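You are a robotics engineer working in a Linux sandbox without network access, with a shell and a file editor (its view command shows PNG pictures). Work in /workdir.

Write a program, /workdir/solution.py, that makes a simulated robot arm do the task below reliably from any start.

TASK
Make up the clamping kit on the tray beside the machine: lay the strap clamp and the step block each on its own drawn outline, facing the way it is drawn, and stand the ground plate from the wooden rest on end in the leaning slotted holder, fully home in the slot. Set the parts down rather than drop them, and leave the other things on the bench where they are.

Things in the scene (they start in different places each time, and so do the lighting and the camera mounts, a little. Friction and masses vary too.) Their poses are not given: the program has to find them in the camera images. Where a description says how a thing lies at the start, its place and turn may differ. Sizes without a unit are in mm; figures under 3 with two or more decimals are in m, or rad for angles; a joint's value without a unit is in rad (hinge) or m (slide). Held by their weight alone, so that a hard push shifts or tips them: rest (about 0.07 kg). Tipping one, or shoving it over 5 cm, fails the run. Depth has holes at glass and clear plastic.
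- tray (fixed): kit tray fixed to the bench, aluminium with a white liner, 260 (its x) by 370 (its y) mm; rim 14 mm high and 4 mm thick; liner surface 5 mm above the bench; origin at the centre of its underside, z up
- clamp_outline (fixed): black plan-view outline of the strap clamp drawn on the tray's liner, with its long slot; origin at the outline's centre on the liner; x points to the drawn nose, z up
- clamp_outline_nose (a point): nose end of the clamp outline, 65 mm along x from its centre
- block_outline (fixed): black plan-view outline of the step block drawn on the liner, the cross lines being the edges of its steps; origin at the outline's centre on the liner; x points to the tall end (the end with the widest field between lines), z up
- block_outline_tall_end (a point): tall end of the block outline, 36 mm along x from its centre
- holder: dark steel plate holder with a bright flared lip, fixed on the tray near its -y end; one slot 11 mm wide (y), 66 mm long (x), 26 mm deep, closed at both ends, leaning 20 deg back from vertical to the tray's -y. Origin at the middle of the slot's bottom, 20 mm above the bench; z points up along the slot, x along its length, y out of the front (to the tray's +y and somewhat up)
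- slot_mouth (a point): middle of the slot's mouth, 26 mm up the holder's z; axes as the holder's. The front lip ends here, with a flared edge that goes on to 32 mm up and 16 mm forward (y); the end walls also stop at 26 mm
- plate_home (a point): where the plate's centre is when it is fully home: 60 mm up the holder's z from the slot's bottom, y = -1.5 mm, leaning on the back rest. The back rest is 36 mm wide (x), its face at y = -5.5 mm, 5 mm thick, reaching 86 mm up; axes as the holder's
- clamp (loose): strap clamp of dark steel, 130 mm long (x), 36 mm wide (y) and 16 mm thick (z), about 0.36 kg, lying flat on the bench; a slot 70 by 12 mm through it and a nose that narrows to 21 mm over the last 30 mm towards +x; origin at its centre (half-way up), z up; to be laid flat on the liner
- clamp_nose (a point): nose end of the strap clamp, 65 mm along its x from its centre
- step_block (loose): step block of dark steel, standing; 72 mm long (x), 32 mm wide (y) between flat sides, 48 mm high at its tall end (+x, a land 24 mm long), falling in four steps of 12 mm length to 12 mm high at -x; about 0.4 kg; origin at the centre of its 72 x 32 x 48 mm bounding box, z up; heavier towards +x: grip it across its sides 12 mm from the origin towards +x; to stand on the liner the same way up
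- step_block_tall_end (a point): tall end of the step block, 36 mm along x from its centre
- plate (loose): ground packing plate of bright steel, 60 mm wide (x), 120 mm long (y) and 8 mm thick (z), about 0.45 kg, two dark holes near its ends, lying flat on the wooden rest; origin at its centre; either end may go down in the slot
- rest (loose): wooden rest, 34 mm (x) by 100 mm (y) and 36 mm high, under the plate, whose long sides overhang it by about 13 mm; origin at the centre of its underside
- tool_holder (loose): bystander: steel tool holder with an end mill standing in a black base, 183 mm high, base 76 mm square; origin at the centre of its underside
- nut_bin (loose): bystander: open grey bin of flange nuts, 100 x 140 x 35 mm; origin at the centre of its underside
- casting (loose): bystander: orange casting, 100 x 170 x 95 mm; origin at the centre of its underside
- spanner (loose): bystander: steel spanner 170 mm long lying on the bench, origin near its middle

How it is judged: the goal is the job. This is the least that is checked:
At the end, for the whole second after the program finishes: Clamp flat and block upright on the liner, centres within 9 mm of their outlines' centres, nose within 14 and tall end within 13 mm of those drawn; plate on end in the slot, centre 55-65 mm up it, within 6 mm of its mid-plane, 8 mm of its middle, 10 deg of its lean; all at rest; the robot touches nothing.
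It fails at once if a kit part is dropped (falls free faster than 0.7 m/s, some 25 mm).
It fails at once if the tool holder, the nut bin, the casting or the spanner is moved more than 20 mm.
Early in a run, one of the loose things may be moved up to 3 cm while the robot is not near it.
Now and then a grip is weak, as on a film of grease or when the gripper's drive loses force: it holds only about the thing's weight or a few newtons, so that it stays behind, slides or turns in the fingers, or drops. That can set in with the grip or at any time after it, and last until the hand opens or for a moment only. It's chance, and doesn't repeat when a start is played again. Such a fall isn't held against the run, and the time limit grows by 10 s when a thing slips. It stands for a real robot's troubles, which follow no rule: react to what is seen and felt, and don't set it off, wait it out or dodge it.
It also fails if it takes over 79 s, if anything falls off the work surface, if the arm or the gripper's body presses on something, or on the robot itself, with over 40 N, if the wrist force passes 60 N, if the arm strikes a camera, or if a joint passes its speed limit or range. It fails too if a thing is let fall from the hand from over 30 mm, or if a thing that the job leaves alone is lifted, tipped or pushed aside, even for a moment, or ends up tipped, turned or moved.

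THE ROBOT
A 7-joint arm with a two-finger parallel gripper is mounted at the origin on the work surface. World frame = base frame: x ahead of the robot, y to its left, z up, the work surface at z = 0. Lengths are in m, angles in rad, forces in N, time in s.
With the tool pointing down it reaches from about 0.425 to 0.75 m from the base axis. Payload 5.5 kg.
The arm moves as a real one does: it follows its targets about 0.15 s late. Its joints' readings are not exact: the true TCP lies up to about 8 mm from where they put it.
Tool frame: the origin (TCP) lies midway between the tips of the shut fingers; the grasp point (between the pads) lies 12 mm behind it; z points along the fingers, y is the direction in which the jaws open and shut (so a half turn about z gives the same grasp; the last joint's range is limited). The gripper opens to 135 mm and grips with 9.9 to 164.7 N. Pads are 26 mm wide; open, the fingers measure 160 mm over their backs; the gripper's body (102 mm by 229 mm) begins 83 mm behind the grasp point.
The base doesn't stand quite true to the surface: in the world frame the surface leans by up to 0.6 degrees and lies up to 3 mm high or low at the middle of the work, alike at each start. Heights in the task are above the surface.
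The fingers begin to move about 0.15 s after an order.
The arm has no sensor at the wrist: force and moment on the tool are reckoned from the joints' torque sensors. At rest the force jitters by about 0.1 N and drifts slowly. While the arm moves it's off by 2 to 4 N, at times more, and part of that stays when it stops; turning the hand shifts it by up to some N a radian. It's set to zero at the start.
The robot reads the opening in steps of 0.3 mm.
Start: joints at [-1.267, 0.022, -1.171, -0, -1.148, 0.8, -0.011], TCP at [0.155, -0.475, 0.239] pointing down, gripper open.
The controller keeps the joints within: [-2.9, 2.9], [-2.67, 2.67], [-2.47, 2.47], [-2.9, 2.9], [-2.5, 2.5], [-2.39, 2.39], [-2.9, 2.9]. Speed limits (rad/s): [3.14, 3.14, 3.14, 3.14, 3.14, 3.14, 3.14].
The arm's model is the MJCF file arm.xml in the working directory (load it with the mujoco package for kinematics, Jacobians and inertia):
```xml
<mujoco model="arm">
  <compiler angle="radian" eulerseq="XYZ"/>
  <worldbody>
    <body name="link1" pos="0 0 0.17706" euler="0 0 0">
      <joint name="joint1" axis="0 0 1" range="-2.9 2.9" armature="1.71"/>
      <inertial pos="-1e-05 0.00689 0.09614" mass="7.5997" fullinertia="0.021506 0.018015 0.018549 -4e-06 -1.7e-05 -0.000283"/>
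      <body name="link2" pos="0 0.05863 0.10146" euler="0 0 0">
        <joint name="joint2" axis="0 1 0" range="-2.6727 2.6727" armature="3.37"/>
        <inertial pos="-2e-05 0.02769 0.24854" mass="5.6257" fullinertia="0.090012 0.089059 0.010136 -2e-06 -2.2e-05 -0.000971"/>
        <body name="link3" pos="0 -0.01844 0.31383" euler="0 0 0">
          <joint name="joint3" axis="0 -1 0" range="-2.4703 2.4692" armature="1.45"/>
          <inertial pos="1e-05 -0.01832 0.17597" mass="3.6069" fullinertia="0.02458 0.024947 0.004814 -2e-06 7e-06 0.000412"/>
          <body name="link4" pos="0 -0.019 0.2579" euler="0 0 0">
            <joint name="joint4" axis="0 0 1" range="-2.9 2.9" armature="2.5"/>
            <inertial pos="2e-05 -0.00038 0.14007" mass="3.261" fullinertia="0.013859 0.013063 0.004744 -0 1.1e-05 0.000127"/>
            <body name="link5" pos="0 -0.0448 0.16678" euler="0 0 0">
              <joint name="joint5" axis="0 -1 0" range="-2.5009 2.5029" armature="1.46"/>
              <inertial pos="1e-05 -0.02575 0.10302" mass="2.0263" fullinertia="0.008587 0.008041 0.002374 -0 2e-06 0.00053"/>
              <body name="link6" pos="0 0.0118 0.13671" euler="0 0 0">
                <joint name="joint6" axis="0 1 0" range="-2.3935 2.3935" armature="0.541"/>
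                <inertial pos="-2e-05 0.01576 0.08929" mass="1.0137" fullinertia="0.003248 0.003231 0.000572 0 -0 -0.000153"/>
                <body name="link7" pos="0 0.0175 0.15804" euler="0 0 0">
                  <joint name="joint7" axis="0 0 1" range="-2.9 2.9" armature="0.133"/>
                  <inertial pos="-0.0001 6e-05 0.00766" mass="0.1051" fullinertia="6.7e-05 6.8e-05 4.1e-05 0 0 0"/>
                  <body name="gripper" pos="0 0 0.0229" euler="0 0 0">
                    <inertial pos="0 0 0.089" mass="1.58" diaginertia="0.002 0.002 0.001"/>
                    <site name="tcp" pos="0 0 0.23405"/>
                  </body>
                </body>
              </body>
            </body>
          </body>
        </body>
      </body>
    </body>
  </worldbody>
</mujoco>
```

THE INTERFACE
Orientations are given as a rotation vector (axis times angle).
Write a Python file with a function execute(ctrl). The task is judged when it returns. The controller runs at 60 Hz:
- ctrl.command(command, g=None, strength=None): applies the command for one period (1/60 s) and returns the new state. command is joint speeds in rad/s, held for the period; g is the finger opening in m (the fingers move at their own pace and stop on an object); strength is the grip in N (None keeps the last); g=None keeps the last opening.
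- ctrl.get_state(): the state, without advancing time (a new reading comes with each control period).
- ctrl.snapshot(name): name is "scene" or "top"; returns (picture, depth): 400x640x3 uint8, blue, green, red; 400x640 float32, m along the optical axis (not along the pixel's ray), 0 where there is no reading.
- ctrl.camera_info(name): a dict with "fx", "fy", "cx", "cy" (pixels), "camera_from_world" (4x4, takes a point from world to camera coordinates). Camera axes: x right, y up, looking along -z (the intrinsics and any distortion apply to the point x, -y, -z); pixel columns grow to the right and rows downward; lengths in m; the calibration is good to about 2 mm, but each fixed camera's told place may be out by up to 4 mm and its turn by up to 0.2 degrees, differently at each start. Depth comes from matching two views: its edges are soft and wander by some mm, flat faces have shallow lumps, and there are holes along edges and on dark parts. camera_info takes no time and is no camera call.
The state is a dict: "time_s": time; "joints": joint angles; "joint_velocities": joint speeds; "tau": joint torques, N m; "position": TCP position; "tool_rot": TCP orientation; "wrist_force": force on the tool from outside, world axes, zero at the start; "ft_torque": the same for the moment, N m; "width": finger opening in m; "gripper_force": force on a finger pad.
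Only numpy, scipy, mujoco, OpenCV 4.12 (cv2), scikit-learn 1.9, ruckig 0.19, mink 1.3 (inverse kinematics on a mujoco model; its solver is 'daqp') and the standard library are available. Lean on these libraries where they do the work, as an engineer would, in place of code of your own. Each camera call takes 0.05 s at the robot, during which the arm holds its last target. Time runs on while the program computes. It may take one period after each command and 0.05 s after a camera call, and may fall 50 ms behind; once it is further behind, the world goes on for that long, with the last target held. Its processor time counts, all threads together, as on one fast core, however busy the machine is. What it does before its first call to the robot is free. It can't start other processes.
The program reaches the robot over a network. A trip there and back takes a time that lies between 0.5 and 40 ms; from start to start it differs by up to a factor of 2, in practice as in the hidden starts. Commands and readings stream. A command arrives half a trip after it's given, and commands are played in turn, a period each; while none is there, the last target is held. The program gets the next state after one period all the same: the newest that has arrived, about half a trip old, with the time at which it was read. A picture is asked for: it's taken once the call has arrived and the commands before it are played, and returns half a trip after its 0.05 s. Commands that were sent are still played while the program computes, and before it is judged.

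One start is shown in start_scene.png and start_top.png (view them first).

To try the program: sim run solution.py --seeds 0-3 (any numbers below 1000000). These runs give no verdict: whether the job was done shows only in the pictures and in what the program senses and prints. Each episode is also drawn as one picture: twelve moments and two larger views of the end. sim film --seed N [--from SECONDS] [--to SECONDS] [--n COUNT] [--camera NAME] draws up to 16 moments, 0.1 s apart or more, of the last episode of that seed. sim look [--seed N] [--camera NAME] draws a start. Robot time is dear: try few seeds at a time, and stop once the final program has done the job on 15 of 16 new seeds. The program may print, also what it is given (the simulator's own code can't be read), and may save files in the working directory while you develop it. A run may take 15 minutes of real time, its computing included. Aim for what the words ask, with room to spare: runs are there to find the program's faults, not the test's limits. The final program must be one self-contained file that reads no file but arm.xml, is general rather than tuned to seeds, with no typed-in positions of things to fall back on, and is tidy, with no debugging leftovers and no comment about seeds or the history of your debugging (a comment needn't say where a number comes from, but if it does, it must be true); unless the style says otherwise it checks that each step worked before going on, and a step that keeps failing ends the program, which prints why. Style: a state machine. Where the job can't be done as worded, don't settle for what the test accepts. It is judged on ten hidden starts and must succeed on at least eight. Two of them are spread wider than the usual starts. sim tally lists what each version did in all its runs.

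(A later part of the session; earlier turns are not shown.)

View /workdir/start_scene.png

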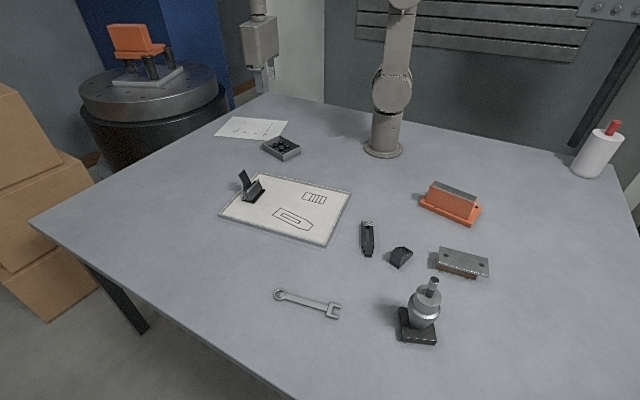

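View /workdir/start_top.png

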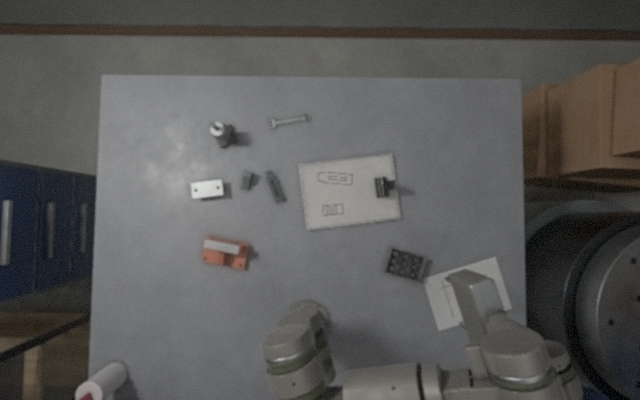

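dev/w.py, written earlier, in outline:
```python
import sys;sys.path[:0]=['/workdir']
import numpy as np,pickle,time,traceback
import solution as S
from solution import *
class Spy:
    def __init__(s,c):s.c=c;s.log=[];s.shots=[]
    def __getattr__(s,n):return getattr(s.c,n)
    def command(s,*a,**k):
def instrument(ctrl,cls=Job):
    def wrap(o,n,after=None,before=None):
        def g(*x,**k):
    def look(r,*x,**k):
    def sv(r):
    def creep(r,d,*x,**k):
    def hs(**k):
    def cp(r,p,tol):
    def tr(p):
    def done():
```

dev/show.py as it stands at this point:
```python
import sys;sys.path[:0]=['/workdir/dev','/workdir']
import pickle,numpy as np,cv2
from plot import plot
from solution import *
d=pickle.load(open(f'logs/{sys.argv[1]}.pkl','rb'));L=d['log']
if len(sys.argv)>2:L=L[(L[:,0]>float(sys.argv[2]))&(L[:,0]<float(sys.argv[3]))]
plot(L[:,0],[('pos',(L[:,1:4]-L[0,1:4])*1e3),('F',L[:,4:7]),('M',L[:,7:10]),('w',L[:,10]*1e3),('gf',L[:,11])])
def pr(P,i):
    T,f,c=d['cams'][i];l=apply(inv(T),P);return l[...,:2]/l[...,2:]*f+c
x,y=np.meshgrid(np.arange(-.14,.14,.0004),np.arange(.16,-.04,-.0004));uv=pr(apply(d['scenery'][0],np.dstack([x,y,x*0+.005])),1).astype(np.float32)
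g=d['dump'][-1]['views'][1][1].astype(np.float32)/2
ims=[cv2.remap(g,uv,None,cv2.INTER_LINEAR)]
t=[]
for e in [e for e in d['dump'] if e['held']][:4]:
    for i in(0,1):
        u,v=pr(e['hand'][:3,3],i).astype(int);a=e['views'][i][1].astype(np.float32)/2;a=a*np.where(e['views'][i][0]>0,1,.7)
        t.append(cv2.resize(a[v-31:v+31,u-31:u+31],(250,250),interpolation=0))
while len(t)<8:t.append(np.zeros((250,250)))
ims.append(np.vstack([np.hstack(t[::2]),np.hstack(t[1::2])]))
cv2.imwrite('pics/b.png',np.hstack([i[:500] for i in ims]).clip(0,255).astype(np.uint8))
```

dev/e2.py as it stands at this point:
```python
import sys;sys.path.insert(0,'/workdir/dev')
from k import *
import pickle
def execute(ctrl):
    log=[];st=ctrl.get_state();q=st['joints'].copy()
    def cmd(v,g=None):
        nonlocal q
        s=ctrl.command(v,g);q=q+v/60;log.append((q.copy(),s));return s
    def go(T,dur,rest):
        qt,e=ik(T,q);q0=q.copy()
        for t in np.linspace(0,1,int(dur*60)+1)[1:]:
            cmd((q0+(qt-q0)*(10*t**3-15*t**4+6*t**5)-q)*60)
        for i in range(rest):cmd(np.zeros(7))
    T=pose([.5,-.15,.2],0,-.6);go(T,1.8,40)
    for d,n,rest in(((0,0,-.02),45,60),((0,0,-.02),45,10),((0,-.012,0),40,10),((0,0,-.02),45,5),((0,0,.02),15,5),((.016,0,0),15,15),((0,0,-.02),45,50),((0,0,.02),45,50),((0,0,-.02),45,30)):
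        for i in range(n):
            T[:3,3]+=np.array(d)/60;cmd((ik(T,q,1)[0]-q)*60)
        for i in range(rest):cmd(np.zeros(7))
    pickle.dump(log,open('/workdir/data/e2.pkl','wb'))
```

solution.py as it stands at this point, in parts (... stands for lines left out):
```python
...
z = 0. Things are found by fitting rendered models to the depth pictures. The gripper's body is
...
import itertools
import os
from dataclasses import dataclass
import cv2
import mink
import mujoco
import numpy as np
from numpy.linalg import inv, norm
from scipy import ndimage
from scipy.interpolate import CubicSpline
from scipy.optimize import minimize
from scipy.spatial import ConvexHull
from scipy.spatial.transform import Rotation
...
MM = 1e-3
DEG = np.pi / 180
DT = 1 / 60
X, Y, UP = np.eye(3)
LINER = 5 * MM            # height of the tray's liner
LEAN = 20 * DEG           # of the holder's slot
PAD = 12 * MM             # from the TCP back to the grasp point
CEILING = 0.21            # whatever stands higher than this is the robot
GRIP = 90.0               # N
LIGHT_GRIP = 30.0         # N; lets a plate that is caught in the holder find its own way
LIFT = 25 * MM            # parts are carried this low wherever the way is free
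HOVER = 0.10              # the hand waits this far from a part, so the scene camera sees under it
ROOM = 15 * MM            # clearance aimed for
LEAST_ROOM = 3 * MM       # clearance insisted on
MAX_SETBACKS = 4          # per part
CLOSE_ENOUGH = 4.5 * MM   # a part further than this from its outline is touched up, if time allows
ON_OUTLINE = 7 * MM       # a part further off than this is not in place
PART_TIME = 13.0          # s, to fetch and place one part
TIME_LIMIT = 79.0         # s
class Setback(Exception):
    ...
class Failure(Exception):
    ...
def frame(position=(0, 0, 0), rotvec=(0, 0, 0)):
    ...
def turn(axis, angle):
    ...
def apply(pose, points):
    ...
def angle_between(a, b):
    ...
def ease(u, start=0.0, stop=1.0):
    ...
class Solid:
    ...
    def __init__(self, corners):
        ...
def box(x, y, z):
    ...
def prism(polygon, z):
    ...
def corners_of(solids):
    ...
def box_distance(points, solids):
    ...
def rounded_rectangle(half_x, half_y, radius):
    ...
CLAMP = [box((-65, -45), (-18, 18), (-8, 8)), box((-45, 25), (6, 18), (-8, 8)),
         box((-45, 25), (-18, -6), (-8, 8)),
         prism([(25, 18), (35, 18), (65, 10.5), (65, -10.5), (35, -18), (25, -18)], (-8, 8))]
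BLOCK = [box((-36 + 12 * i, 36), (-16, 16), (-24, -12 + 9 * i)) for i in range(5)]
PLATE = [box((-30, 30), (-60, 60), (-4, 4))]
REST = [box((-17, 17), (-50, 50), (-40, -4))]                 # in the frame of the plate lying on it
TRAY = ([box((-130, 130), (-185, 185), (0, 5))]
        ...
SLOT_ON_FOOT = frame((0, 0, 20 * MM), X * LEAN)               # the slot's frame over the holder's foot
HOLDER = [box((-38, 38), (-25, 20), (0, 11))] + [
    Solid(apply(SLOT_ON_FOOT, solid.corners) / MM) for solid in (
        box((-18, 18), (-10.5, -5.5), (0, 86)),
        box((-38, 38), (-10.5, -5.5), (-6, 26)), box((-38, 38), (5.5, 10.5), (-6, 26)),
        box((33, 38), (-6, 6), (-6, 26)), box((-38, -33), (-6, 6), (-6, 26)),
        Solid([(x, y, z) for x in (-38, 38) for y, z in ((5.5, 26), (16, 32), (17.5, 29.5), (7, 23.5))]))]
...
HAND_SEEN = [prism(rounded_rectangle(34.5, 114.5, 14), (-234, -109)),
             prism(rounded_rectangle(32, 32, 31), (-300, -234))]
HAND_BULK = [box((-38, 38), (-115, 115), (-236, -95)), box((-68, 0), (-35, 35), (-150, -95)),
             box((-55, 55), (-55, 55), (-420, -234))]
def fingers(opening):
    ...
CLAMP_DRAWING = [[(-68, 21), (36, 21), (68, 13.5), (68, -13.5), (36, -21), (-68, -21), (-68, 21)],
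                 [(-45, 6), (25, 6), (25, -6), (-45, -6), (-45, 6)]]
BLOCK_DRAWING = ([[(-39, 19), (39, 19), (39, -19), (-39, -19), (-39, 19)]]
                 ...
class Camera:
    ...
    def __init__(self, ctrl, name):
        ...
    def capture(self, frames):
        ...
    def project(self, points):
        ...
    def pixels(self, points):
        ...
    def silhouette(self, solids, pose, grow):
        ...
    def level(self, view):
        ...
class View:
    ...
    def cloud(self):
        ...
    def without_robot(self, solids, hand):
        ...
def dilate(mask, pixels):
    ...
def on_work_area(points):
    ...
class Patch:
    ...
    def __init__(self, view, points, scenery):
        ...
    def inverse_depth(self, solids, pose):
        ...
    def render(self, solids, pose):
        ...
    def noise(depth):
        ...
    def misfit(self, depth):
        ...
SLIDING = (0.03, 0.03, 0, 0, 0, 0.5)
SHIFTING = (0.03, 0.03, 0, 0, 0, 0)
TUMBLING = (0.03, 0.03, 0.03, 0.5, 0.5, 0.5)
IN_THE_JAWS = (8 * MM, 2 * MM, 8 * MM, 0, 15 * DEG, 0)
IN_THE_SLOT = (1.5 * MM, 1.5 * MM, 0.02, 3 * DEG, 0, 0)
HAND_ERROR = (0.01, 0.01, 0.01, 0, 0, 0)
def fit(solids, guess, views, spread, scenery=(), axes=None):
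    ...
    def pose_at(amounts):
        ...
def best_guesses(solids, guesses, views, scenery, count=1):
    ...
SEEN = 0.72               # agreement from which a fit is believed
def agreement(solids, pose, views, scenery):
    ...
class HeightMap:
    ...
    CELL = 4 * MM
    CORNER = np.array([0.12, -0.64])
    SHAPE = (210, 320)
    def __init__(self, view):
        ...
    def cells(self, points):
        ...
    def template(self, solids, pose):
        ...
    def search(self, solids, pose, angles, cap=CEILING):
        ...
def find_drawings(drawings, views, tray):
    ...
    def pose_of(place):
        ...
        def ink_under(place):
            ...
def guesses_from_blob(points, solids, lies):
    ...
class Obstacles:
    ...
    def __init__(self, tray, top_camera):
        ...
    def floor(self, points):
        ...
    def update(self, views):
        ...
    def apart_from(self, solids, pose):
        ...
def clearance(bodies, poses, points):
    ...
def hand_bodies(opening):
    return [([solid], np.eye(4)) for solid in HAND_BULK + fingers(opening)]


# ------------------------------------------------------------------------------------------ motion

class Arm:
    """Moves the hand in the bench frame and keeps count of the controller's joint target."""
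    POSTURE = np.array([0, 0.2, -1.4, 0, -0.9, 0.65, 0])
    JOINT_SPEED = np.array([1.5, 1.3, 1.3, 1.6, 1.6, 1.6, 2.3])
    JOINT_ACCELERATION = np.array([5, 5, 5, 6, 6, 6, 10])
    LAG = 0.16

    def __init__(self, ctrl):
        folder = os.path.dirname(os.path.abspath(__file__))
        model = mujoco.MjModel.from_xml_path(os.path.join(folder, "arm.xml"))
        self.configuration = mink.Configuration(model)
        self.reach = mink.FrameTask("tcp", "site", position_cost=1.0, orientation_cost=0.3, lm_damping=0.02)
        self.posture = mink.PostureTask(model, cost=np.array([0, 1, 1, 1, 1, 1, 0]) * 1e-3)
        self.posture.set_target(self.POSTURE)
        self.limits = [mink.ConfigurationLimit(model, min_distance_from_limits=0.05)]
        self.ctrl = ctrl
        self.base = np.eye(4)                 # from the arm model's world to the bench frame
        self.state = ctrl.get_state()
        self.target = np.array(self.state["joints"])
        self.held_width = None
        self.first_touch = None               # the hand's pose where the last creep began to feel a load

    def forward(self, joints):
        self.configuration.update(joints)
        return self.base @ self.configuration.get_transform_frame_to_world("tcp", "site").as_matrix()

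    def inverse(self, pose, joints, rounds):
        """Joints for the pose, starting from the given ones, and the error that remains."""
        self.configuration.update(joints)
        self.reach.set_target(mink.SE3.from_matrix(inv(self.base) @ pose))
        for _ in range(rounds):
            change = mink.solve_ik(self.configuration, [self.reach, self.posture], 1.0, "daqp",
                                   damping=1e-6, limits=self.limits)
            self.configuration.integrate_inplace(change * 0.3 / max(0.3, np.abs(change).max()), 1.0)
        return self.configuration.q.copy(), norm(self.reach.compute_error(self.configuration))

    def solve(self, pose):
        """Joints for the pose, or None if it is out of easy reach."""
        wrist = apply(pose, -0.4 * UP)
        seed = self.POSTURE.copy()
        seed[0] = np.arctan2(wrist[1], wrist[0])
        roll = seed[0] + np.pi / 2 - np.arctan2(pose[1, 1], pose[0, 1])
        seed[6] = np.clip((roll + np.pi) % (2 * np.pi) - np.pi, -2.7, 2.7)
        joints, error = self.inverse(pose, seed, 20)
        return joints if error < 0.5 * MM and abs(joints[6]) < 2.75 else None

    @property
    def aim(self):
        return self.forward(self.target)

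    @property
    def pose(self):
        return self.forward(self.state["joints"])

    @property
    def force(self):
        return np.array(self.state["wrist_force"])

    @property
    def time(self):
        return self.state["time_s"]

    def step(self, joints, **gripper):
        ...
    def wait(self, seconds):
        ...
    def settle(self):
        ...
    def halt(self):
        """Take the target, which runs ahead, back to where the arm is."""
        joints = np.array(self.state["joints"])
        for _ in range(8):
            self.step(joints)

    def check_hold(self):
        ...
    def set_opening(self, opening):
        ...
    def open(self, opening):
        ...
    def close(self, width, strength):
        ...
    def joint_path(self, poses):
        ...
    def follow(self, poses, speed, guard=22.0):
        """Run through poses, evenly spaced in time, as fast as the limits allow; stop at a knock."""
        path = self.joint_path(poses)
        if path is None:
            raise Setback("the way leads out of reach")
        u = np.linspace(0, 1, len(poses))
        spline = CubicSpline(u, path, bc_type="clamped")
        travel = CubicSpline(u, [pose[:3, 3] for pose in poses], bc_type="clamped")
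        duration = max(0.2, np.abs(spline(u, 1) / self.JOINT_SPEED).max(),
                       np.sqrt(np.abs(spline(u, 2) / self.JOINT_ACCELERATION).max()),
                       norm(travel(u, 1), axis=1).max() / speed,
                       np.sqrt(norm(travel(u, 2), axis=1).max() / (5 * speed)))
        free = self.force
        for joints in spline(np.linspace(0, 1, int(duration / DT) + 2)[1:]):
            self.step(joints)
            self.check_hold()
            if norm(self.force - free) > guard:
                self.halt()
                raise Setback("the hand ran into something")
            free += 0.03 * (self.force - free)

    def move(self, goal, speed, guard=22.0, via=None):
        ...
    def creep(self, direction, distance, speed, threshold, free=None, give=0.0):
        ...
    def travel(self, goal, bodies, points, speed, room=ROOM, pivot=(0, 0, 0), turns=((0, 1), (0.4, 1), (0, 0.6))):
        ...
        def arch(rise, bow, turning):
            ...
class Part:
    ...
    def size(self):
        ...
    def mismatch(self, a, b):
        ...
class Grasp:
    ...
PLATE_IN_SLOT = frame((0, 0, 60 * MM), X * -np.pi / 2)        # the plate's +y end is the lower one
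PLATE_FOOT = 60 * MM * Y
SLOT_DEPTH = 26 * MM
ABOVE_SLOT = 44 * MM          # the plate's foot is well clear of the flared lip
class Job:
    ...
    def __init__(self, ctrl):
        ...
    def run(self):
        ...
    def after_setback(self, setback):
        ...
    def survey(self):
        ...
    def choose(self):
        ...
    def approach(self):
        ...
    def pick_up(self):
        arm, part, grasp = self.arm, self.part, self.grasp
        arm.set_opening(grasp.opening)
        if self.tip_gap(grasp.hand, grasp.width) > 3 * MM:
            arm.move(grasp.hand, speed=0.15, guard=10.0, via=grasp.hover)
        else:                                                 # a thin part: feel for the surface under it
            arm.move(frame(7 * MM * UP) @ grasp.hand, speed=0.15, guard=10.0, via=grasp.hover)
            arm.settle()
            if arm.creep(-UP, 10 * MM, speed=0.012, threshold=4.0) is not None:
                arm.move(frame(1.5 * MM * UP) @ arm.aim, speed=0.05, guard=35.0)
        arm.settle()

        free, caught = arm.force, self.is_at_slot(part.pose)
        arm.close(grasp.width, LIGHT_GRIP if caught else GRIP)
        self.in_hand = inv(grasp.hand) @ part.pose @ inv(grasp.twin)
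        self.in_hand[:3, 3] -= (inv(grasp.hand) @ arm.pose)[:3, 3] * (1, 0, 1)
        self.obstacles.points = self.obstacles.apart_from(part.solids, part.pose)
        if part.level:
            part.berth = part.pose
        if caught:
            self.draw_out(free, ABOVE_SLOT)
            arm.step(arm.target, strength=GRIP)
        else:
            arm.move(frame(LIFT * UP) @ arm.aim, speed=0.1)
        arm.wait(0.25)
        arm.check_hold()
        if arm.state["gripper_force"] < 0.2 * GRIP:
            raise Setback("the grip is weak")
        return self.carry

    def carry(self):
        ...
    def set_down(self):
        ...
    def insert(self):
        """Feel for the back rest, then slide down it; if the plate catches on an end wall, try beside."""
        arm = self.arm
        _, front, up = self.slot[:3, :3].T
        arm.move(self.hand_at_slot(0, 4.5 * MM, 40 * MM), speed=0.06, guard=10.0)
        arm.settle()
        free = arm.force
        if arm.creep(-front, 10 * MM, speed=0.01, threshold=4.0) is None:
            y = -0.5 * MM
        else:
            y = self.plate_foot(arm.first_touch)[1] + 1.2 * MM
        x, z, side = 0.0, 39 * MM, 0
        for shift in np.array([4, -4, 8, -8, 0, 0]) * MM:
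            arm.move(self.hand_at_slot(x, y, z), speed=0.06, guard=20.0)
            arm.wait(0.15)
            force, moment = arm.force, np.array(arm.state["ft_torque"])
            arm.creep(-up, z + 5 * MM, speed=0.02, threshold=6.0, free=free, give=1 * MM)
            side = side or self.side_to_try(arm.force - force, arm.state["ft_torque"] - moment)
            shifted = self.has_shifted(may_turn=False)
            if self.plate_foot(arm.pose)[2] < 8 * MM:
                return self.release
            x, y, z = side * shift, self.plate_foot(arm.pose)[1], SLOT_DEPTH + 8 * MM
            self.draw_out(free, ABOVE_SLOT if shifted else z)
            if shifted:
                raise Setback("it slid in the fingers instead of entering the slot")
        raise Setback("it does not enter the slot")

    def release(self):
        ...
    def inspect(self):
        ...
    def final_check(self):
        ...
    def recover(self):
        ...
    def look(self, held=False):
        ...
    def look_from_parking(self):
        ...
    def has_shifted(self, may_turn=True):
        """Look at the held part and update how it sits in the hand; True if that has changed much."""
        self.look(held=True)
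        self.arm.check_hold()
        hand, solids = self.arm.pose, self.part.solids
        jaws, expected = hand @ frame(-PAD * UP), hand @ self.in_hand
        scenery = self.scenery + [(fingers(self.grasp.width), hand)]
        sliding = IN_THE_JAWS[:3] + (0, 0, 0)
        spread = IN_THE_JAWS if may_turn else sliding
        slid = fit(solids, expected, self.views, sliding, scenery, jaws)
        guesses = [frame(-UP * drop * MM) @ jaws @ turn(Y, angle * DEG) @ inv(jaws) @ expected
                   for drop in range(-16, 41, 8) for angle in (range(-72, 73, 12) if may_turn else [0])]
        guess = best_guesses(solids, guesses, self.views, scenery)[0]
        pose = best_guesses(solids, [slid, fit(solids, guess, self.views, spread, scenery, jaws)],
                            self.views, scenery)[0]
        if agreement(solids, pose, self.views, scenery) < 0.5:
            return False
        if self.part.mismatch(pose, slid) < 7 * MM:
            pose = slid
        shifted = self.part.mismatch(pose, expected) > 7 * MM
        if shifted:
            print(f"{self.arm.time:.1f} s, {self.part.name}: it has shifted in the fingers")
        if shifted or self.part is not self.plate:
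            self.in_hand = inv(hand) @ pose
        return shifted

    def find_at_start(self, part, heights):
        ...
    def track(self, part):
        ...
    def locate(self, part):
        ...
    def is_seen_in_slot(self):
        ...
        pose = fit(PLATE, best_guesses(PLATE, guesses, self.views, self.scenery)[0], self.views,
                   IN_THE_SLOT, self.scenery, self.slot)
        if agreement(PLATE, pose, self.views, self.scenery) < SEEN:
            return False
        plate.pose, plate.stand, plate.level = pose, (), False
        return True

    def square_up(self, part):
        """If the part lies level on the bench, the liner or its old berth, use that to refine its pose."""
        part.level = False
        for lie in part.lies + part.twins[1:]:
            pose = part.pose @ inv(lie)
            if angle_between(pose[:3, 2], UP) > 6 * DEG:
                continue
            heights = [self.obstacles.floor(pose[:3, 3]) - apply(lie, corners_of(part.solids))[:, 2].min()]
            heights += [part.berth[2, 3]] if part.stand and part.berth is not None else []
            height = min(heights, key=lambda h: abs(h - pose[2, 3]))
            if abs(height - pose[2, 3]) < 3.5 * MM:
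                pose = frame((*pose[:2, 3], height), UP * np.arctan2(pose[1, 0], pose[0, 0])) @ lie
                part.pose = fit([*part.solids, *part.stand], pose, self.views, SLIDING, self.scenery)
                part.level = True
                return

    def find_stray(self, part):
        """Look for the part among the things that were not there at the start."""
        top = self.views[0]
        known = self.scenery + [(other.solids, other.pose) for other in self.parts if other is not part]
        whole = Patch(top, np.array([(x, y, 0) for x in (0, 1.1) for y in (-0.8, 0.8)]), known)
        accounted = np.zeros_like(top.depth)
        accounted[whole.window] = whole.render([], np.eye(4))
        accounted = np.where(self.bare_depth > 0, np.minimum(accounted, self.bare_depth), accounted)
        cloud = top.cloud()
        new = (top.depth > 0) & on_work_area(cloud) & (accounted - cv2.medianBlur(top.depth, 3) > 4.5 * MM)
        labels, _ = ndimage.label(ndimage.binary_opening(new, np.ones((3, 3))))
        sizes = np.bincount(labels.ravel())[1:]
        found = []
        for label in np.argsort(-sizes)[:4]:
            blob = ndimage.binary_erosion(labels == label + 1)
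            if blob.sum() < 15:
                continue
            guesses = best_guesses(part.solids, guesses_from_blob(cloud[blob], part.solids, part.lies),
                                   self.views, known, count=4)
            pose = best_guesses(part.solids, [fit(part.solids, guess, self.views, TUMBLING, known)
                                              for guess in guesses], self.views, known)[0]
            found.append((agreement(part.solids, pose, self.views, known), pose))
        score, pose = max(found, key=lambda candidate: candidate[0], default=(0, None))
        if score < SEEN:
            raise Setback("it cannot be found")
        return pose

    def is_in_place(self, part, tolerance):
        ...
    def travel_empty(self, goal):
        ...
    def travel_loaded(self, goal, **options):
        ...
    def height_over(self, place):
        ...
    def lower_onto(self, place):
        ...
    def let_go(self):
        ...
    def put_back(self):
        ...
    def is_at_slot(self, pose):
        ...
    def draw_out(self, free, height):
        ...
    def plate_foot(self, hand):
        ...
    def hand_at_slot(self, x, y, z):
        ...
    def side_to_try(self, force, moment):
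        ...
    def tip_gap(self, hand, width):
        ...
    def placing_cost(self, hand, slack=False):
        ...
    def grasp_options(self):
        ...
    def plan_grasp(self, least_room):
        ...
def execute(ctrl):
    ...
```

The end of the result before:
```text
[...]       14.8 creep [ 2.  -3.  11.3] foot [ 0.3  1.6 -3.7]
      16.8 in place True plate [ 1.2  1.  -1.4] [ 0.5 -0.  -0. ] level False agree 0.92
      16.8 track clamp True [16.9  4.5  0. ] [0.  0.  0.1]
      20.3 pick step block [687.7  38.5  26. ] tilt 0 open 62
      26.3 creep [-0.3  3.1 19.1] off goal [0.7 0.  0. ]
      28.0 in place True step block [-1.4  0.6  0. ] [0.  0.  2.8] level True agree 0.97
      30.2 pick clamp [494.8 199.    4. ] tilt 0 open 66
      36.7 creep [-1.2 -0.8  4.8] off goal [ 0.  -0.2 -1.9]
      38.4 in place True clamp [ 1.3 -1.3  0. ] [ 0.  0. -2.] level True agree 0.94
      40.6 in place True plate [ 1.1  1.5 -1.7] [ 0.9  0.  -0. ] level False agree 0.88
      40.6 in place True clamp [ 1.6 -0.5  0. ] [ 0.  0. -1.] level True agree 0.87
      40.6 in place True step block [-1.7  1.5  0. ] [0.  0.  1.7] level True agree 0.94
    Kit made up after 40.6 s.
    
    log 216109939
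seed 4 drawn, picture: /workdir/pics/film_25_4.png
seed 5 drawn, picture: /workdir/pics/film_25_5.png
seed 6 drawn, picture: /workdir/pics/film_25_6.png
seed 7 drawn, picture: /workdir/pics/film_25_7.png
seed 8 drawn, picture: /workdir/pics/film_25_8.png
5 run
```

```bash
cd /workdir; python3 - <<'E'
s=open('solution.py').read()
def rep(a,b):
    global s
    assert s.count(a)==1,a
    s=s.replace(a,b)
def between(a,b,new):
    global s
    i=s.index(a);j=s.index(b,i) if b else len(s)
    s=s[:i]+new+s[j:]
between("    def square_up","    def find_stray",'''    def square_up(self, part):
        """Take the part to lie level on the bench, the liner or its stand, unless the views say otherwise."""
        lie = max(part.lies + part.twins, key=lambda lie: (part.pose @ inv(lie))[2, 2])
        x, y, _ = part.pose[:3, 3]
        solids = [*part.solids, *part.stand]
        height = self.obstacles.floor(part.pose[:3, 3]) - apply(lie, corners_of(solids))[:, 2].min()
        heading = (part.pose @ inv(lie))[:2, 0]
        level = fit(solids, frame((x, y, height), UP * np.arctan2(heading[1], heading[0])) @ lie,
                    self.views, SLIDING, self.scenery)
        as_level, as_found = (agreement(part.solids, pose, self.views, self.scenery) for pose in (level, part.pose))
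        part.level = as_level > max(SEEN, as_found - 0.1) and part.mismatch(level, part.pose) < 8 * MM
        if part.level:
            part.pose = level

''')
rep('''        if shifted or self.part is not self.plate:
            self.in_hand = inv(hand) @ pose
''','''            self.in_hand = inv(hand) @ pose
        elif self.part is not self.plate:                     # sight and reckoning are about equally good
            self.in_hand[:3, 3] += 0.6 * (inv(hand) @ pose - self.in_hand)[:3, 3]
''')
open('solution.py','w').write(s)
E
cat > dev/inj.py <<'E'
import sys;sys.path[:0]=['/workdir/dev','/workdir']
from w import *
import w,json
C=json.load(open('/workdir/dev/inj.json'))
class J(Job):
    did=()
    def survey(s):
        r=super().survey()
        if 'dx' in C:
            s.slot=s.slot@frame((C['dx']*MM,C.get('dy',0)*MM,0));s.plate.goal=s.slot@PLATE_IN_SLOT
        for p in s.parts:
            if p.name not in C.get('only',[p.name]):p.placed=True
        return r
    def final_check(s):
        return None if 'only' in C else super().final_check()
    def carry(s):
        p=s.part;a=s.arm
        if p.name in C and p.name not in s.did:
            s.did+=(p.name,);c=C[p.name];keep=p.pose
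            T=s.scenery[0][1]@frame(np.array(c['at'])*MM,UP*c['yaw']*DEG)@frame(rotvec=np.array(c.get('rot',[0,0,0]))*DEG)
            if p is s.plate:T=min([T@t for t in p.twins],key=lambda T:np.linalg.norm(T[:3,:3]-(a.pose@s.in_hand)[:3,:3]))
            s.travel_loaded(frame(.03*UP)@T@inv(s.in_hand),speed=.3,pivot=s.in_hand[:3,3])
            a.settle();a.creep(-UP,.045,speed=.02,threshold=4.5);a.move(frame(.001*UP)@a.aim,speed=.05,guard=40);a.open(s.grasp.opening+.02);a.wait(.3)
            raise Setback('injected')
        return super().carry()
def execute(ctrl):
    j,done=instrument(ctrl,J)
    try:j.run()
    except Exception:traceback.print_exc()
    done()
E
r(){ echo "$2" > dev/inj.json; sim run dev/inj.py --seeds $1-$1 | sed 's/array//g' | cut -c1-200; }
r 9 '{"dx":5,"only":["plate"]}'; r 10 '{"dx":-7,"dy":2,"only":["plate"]}'; r 11 '{"plate":{"at":[0,260,16],"yaw":25},"only":["plate"]}';  r 0 '{"plate":{"at":[10,165,20],"yaw":-10},"only":["plate"]}'
```

```text
seed 9: ran (20.22 s, 0.68 s of it while the program computed)
  peaks (forces smoothed over 0.04 s; joint_speed as a share of its limit): {'wrist_N': 7.83, 'joint_speed': 0.4}
  printed:
      4.0 pick plate [469.9 310.8  29.1] tilt 25 open 90
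      12.1 creep [-0.9  3.5  2.1] foot [-0.8 -1.9 38.6]
      13.4 creep [-1.3 -2.7  5.9] foot [ 0.9  0.2 24.5]
        side -1 [ 0.8 -7.8 -1.3] [-148.9  -38.8   19.2]
      14.4 creep None foot [ 0.2  0.9 35.9]
      16.9 creep [ 1.9 -3.8  8.4] foot [-3.6  0.4 -0.9]
      18.9 in place True plate [-2.5  0.5 -1.5] [ 0.7  0.  -0. ] level False agree 0.94
    Kit made up after 18.9 s.
    
    log 216171131
seed 9 drawn, picture: /workdir/pics/film_26_9.png
1 run
seed 10: ran (20.7 s, 0.86 s of it while the program computed)
  peaks (forces smoothed over 0.04 s; joint_speed as a share of its limit): {'wrist_N': 27.04, 'joint_speed': 0.33}
  printed:
      4.4 pick plate [444.2 404.2  28.4] tilt 15 open 90
      12.3 creep [-0.   3.9  2.2] foot [ 0.6 -2.9 39.2]
      13.7 creep [ 1.4 -2.8  8.5] foot [-0.4 -0.8 23.9]
        side 1 [ -0.8 -12.5  20.3] [-590.5  124.9   51.4]
      14.8 creep None foot [ 1.3  0.3 37.4]
      17.3 creep [ 1.3 -4.3  7.3] foot [ 3.5 -1.  -2.5]
      19.4 in place True plate [ 3.2 -0.1 -2.8] [1. 0. 0.] level False agree 0.96
    Kit made up after 19.4 s.
    
    log 216193262
seed 10 drawn, picture: /workdir/pics/film_27_10.png
1 run
seed 11: ran (32.27 s, 1.57 s of it while the program computed)
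  peaks (forces smoothed over 0.04 s; joint_speed as a share of its limit): {'wrist_N': 28.39, 'joint_speed': 0.72}
  printed:
      3.8 pick plate [409.4 226.8  29.1] tilt 25 open 90
      10.1 creep [-1.  -1.3  7.7] foot [ -24.6  410.1 -156.6]
    11.1 s, plate: injected
      12.5 track plate False [0. 0. 0.] [ 0.  0. -0.]
      15.1 stray [492.7 -53.1   3.3] [   1.4   -0.2 -166.9] 0.9337078651685393
      15.1 in place False plate [  4.4 206.9 356.9] [  19.2   91.5 -130.7] level True agree 0.91
      18.0 pick plate [493.2 -53.1   2. ] tilt 0 open 90
      20.5 creep None foot [ -17.1  397.6 -181.9]
      26.3 creep [-0.1  4.3  2.4] foot [ 0.5 -1.7 40.1]
      29.0 creep [ 1.6 -3.9  6.6] foot [-0.7  0.8 -1.7]
      31.0 in place True plate [-0.3  1.6 -0.9] [ 1.4 -0.  -0. ] level False agree 0.92
    Kit made up after 31.0 s.
    
    log 216231702
seed 11 drawn, picture: /workdir/pics/film_28_11.png
1 run
seed 0: ran (39.46 s, 2.43 s of it while the program computed)
  peaks (forces smoothed over 0.04 s; joint_speed as a share of its limit): {'wrist_N': 39.55, 'joint_speed': 0.55}
  printed:
      4.3 pick plate [382.8 380.4  28.4] tilt 15 open 90
    7.1 s, plate: it slipped out of the fingers
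      8.4 in place False plate [-187.1  267.9  629.6] [69.6 -8.6 12.3] level True agree 0.94
      10.0 pick plate [383.5 379.4  28.4] tilt 15 open 90
      16.8 creep [-0.5  1.4  5.1] foot [  21.   328.7 -115.2]
    17.8 s, plate: injected
    18.2 s, plate: the hand ran into something
      19.6 track plate False [0. 0. 0.] [ 0.  0. -0.]
      22.0 stray [506.6 -28.3  16.5] [  7.2  -0.6 -19.9] 0.9828571428571429
      22.0 in place False plate [ 11.8 162.3 270.8] [77.1  5.6 -7.7] level False agree 0.98
      24.9 pick plate [501.7 -41.3   8.5] tilt 5 open 90
      27.5 creep [-1.5  1.   9.3] foot [  18.7  309.3 -125.9]
      33.3 creep [1.4 3.8 1.6] foot [ 0.5 -2.2 40.4]
      36.0 creep [-2.5 -6.7  4.3] foot [-0.4  0.1 -1.1]
      38.1 in place True plate [-1.4  0.6 -2. ] [ 1.1 -0.  -0. ] level False agree 0.92
    Kit made up after 38.1 s.
    
    log 216275534
seed 0 drawn, picture: /workdir/pics/film_29_0.png
1 run
```

```bash
cd /workdir; python3 dev/show.py 216275534 15 20; sim film --seed 0 --from 16.6 --to 19 --n 8
```

View /workdir/pics/a.png

```text
picture: /workdir/pics/part_1_0.png
```

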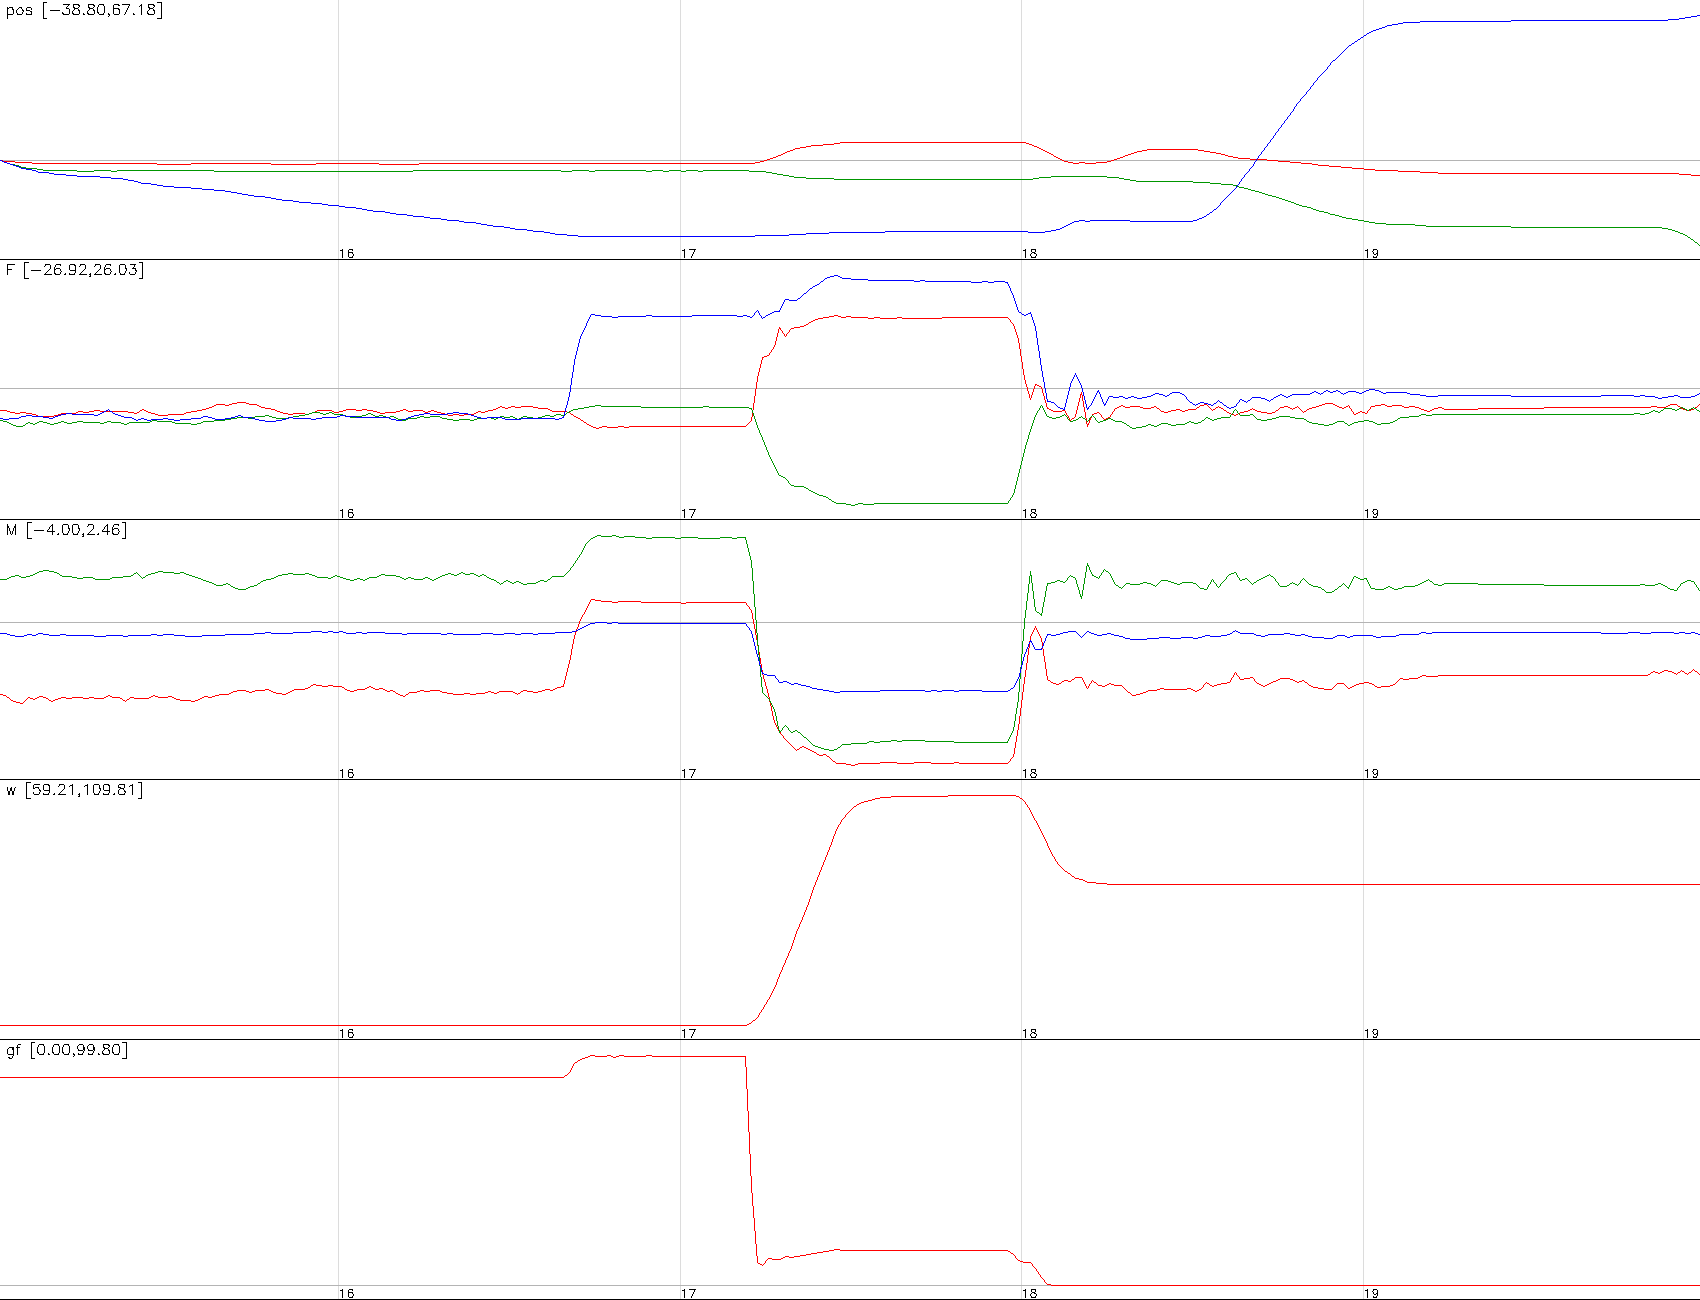

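```bash
cd /workdir; python3 - <<'E'
s=open('solution.py').read()
def rep(a,b):
    global s
    assert s.count(a)==1,a
    s=s.replace(a,b)
rep('''            if arm.creep(-UP, 10 * MM, speed=0.012, threshold=4.0) is not None:
                arm.move(frame(1.5 * MM * UP) @ arm.aim, speed=0.05, guard=35.0)
''','''            if arm.creep(-UP, 13 * MM, speed=0.012, threshold=4.0) is not None:
                arm.creep(UP, (arm.first_touch - arm.pose)[2, 3] + 0.7 * MM, speed=0.008, threshold=np.inf)
''')
rep("if norm(self.force - free) > guard:","if norm(self.force - free) > guard and norm(self.force) > norm(free):")
rep('''            force, moment = arm.force, np.array(arm.state["ft_torque"])
            arm.creep(-up, z + 5 * MM, speed=0.02, threshold=6.0, free=free, give=1 * MM)
            side = side or self.side_to_try(arm.force - force, arm.state["ft_torque"] - moment)
''','''            wrench = arm.wrench
            arm.creep(-up, z + 5 * MM, speed=0.02, threshold=6.0, free=free, give=1 * MM)
            side = side or self.side_to_try(*(arm.last_knock - wrench))
''')
rep('''        joints = np.array(self.state["joints"])
        for _ in range(8):
            self.step(joints)
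''','''        joints, wrenches = np.array(self.state["joints"]), []
        for _ in range(8):
            wrenches.append(self.wrench)
            self.step(joints)
        self.last_knock = np.mean(wrenches[:4], axis=0)
''')
rep('''    @property
    def time(self):''','''    @property
    def wrench(self):
        return np.array([self.state["wrist_force"], self.state["ft_torque"]])

    @property
    def time(self):''')
rep('''began to feel a load
''','''began to feel a load
        self.last_knock = None                # force and moment at the last halt
''')
open('solution.py','w').write(s)
s=open('dev/inj.py').read()
s=s.replace("        return r\n    def final","""        if 'lie' in C:
            c=C['lie'];p=s.block;s.true=p.goal;R=frame(rotvec=np.array(c['rot'])*DEG)
            p.goal=s.scenery[0][1]@frame((c['at'][0]*MM,c['at'][1]*MM,LINER-apply(R,corners_of(BLOCK))[:,2].min()),UP*c['yaw']*DEG)@R
        return r
    true=None
    def inspect(s):
        if s.true is not None:
            s.block.goal,s.true=s.true,None;s.block.pose=frame((0,.1,0))@s.block.berth;raise Setback('injected')
        return super().inspect()
    def insert(s):
        a=s.arm
        if C.get('perch') and 'perch' not in s.did:
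            s.did+=('perch',);a.move(s.slot@frame((.008,-.0005,.034))@PLATE_IN_SLOT@inv(s.in_hand),speed=.05);a.settle();a.creep(-s.slot[:3,2],.015,speed=.015,threshold=5);return s.release
        if C.get('back') and 'back' not in s.did:
            s.did+=('back',);raise Setback('injected')
        if C.get('light'):a.step(a.target,strength=10.)
        return super().insert()
    def final""")
open('dev/inj.py','w').write(s)
E
cat > dev/r.sh <<'E'
echo "$2" > /workdir/dev/inj.json; sim run dev/inj.py --seeds $1-$1 | sed 's/array//g' | cut -c1-200 | grep -v '^1 run\|^ *$'
E
sh dev/r.sh 12 '{"lie":{"at":[0,20],"yaw":20,"rot":[90,0,0]},"only":["step block"]}'; sh dev/r.sh 13 '{"lie":{"at":[0,20],"yaw":-90,"rot":[0,90,0]},"only":["step block"]}'; sh dev/r.sh 14 '{"clamp":{"at":[20,150,24],"yaw":80},"only":["clamp"]}'; sh dev/r.sh 15 '{"perch":1,"only":["plate"]}';  sh dev/r.sh 16 '{"back":1,"light":1,"only":["plate"]}'
```

```text
seed 12: ran (4.48 s, 1.23 s of it while the program computed)
  peaks (forces smoothed over 0.04 s; joint_speed as a share of its limit): {'wrist_N': 0.03, 'joint_speed': 0.0}
  printed:
    0.0 s, step block: there is no room to grasp it
      1.4 in place False step block [ 156.5    3.  -258.7] [-85.7 -32.5 -32.5] level True agree 0.94
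    1.4 s, step block: there is no room to grasp it
      1.9 in place False step block [ 156.4    3.  -258.5] [-85.8 -31.9 -31.9] level True agree 0.92
    1.9 s, step block: there is no room to grasp it
      2.5 in place False step block [ 156.7    3.  -258.3] [-85.8 -31.9 -31.9] level True agree 0.93
    2.5 s, step block: there is no room to grasp it
      3.0 in place False step block [ 156.3    3.  -258.1] [-85.7 -32.3 -32.3] level True agree 0.94
    3.0 s, step block: there is no room to grasp it
    Stopped after 3.0 s: the step block keeps failing: there is no room to grasp it.
    log 216337359
seed 12 drawn, picture: /workdir/pics/film_30_12.png
seed 13: ran (31.8 s, 1.71 s of it while the program computed)
  peaks (forces smoothed over 0.04 s; joint_speed as a share of its limit): {'wrist_N': 12.08, 'joint_speed': 0.64}
  printed:
      4.3 pick step block [620.5 111.5  31.1] tilt 55 open 62
      12.0 creep [ 0.5 -3.3  5.9] off goal [ 0.1 -0.2 -0.5]
    13.1 s, step block: injected
      14.5 track step block False [0. 0. 0.] [ 0.  0. -0.]
      17.2 stray [ 597.4 -169.1   42.3] [ 74.7  64.2 -76.4] 0.9261477045908184
      17.2 in place False step block [61.7 57.  12. ] [ 8.9 89.7 -8.9] level True agree 0.95
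      20.9 pick step block [ 596.7 -174.1   23.3] tilt 50 open 62
    25.8 s, step block: it has shifted in the fingers
      25.8 held step block [ 0.3 -0.  -2.2] [ 0.  -8.5 -0. ]
      28.3 creep [ 0.7 -1.   4.7] off goal [0.3 0.1 7. ]
    28.6 s, step block: it has shifted in the fingers
      28.6 held step block [-1.3 -0.7  4. ] [-0.  10.3 -0. ]
      30.4 track step block True [ 1.7  0.5 -3.8] [9.  1.1 2.3]
      30.4 in place True step block [2.  2.9 0. ] [0.  0.  2.4] level True agree 0.95
    Kit made up after 30.4 s.
    log 216373958
seed 13 drawn, picture: /workdir/pics/film_31_13.png
seed 14: ran (17.6 s, 2.21 s of it while the program computed)
  peaks (forces smoothed over 0.04 s; joint_speed as a share of its limit): {'wrist_N': 9.36, 'joint_speed': 0.65}
  printed:
      3.5 pick clamp [582.6  54.8   4. ] tilt 0 open 66
      9.3 creep [ 0.2 -0.9  5. ] off goal [ 65.6 100.8   8.9]
    10.3 s, clamp: injected
      11.6 track clamp False [0. 0. 0.] [ 0.  0. -0.]
      13.9 stray [408. 147.   2.] [ 22.1 -54.9 -28.1] 0.7740112994350282
      13.9 in place False clamp [332.8  10.8 -10.8] [ -30.9  -80.5 -108.1] level False agree 0.74
      13.9 track clamp True [5.3 3.3 0.6] [ 14.2 -17.2  20.5]
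    13.9 s, clamp: there is no room to grasp it
      14.7 track clamp True [-1.5  0.4  0.7] [0.2 4.1 1.1]
      14.7 in place False clamp [335.5   6.   -9.6] [ -13.4 -100.9  -86.8] level False agree 0.84
    14.7 s, clamp: there is no room to grasp it
      15.4 in place False clamp [335.6   6.8 -11.1] [-13.8 -99.3 -87.4] level False agree 0.84
    15.4 s, clamp: there is no room to grasp it
      16.0 in place False clamp [334.8   4.9  -9.6] [ -14.3 -103.7  -82.8] level False agree 0.87
    16.0 s, clamp: there is no room to grasp it
    Stopped after 16.0 s: the clamp keeps failing: there is no room to grasp it.
    log 216398559
seed 14 drawn, picture: /workdir/pics/film_32_14.png
seed 15: ran (41.18 s, 2.23 s of it while the program computed)
  peaks (forces smoothed over 0.04 s; joint_speed as a share of its limit): {'wrist_N': 35.97, 'joint_speed': 0.45}
  printed:
      4.0 pick plate [498.6 310.3  29.1] tilt 25 open 90
      11.4 creep [ 3.2 17.  12. ] foot [10.2  1.1 31.8]
      13.1 track plate False [0. 0. 0.] [-0.  0. -0.]
      15.5 stray [ 365.1 -441.3    4.1] [  -1.2    0.7 -119.4] 0.8883928571428571
      15.5 in place False plate [-100.4   29.2 -131.5] [ 46.6  65.5 -93.5] level True agree 0.89
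    15.5 s, plate: it did not come to rest in its place
      16.2 in place False plate [ -99.4   29.3 -131.2] [ 47.   65.  -92.8] level True agree 0.89
      18.1 pick plate [ 367.6 -442.3    5.4] tilt 15 open 90
      20.5 creep [-0.1  1.2  4.2] foot [ -43.  -149.1   36.2]
      21.3 creep None foot [ -42.7 -148.    39.3]
    22.3 s, plate: it slipped out of the fingers
      23.6 in place False plate [ -97.    29.8 -129.7] [ 46.   66.2 -94.5] level True agree 0.81
      25.0 pick plate [ 371.  -441.8    6.4] tilt 20 open 90
      27.5 creep [-1.6  3.2  7.7] foot [ -40.1 -148.8   40. ]
      28.3 creep None foot [ -39.8 -147.7   42.9]
      35.2 creep [-0.1  4.2  2.2] foot [ 0.4 -4.8 39.9]
      37.9 creep [-1.  -3.   7.9] foot [-0.3 -2.7 -0.9]
      39.9 in place True plate [ 0.1  2.2 -1.9] [ 1.6 -0.  -0. ] level False agree 0.87
    Kit made up after 39.9 s.
    log 216463695
seed 15 drawn, picture: /workdir/pics/film_33_15.png
seed 16: ran (44.41 s, 6.97 s of it while the program computed)
  peaks (forces smoothed over 0.04 s; joint_speed as a share of its limit): {'wrist_N': 14.22, 'joint_speed': 0.38}
  printed:
      3.9 pick plate [416.  280.7  29.1] tilt 25 open 90
    6.4 s, plate: it slipped out of the fingers
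      7.7 in place False plate [-86.7 267.5 628.5] [70.   1.7 -2.4] level True agree 0.91
      8.9 pick plate [418.6 280.2  29.1] tilt 25 open 90
    15.2 s, plate: injected
      20.9 creep [-2.  -4.3 12.8] foot [ -82.8  685.7 -227.2]
      22.6 in place False plate [-84.4 266.3 625.3] [70.   1.4 -2.1] level True agree 0.87
      23.8 pick plate [420.7 276.6  29.1] tilt 25 open 90
    26.2 s, plate: it slipped out of the fingers
      28.2 track plate False [0. 0. 0.] [ 0.  0. -0.]
      31.1 stray [482.6 267.6   4.1] [ 0.1 -0.4 -1.8] 0.93051890941073
      31.1 in place False plate [-14.  299.5 611.1] [69.6 -8.4 12. ] level True agree 0.86
      31.1 track plate True [ 4.  -3.3  0. ] [0.  0.  5.7]
    31.1 s, plate: there is no room to grasp it
      33.9 track plate True [ 9.7 -4.2  1.3] [-2.3  0.3 13.9]
      33.9 in place False plate [ -0.1 297.3 605.2] [ 67.8 -20.8  29.7] level True agree 0.74
      39.1 pick plate [488.5 284.    2. ] tilt 0 open 78
      41.8 creep [ 0.1  0.1 13.8] foot [  13.7  582.4 -242.5]
      42.6 creep None foot [  13.7  583.3 -239.9]
    43.1 s, plate: the fingers closed to 33 mm, not on the part
    Stopped after 43.1 s: the plate keeps failing: the fingers closed to 33 mm, not on the part.
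    log 216525664
seed 16 drawn, picture: /workdir/pics/film_34_16.png
```

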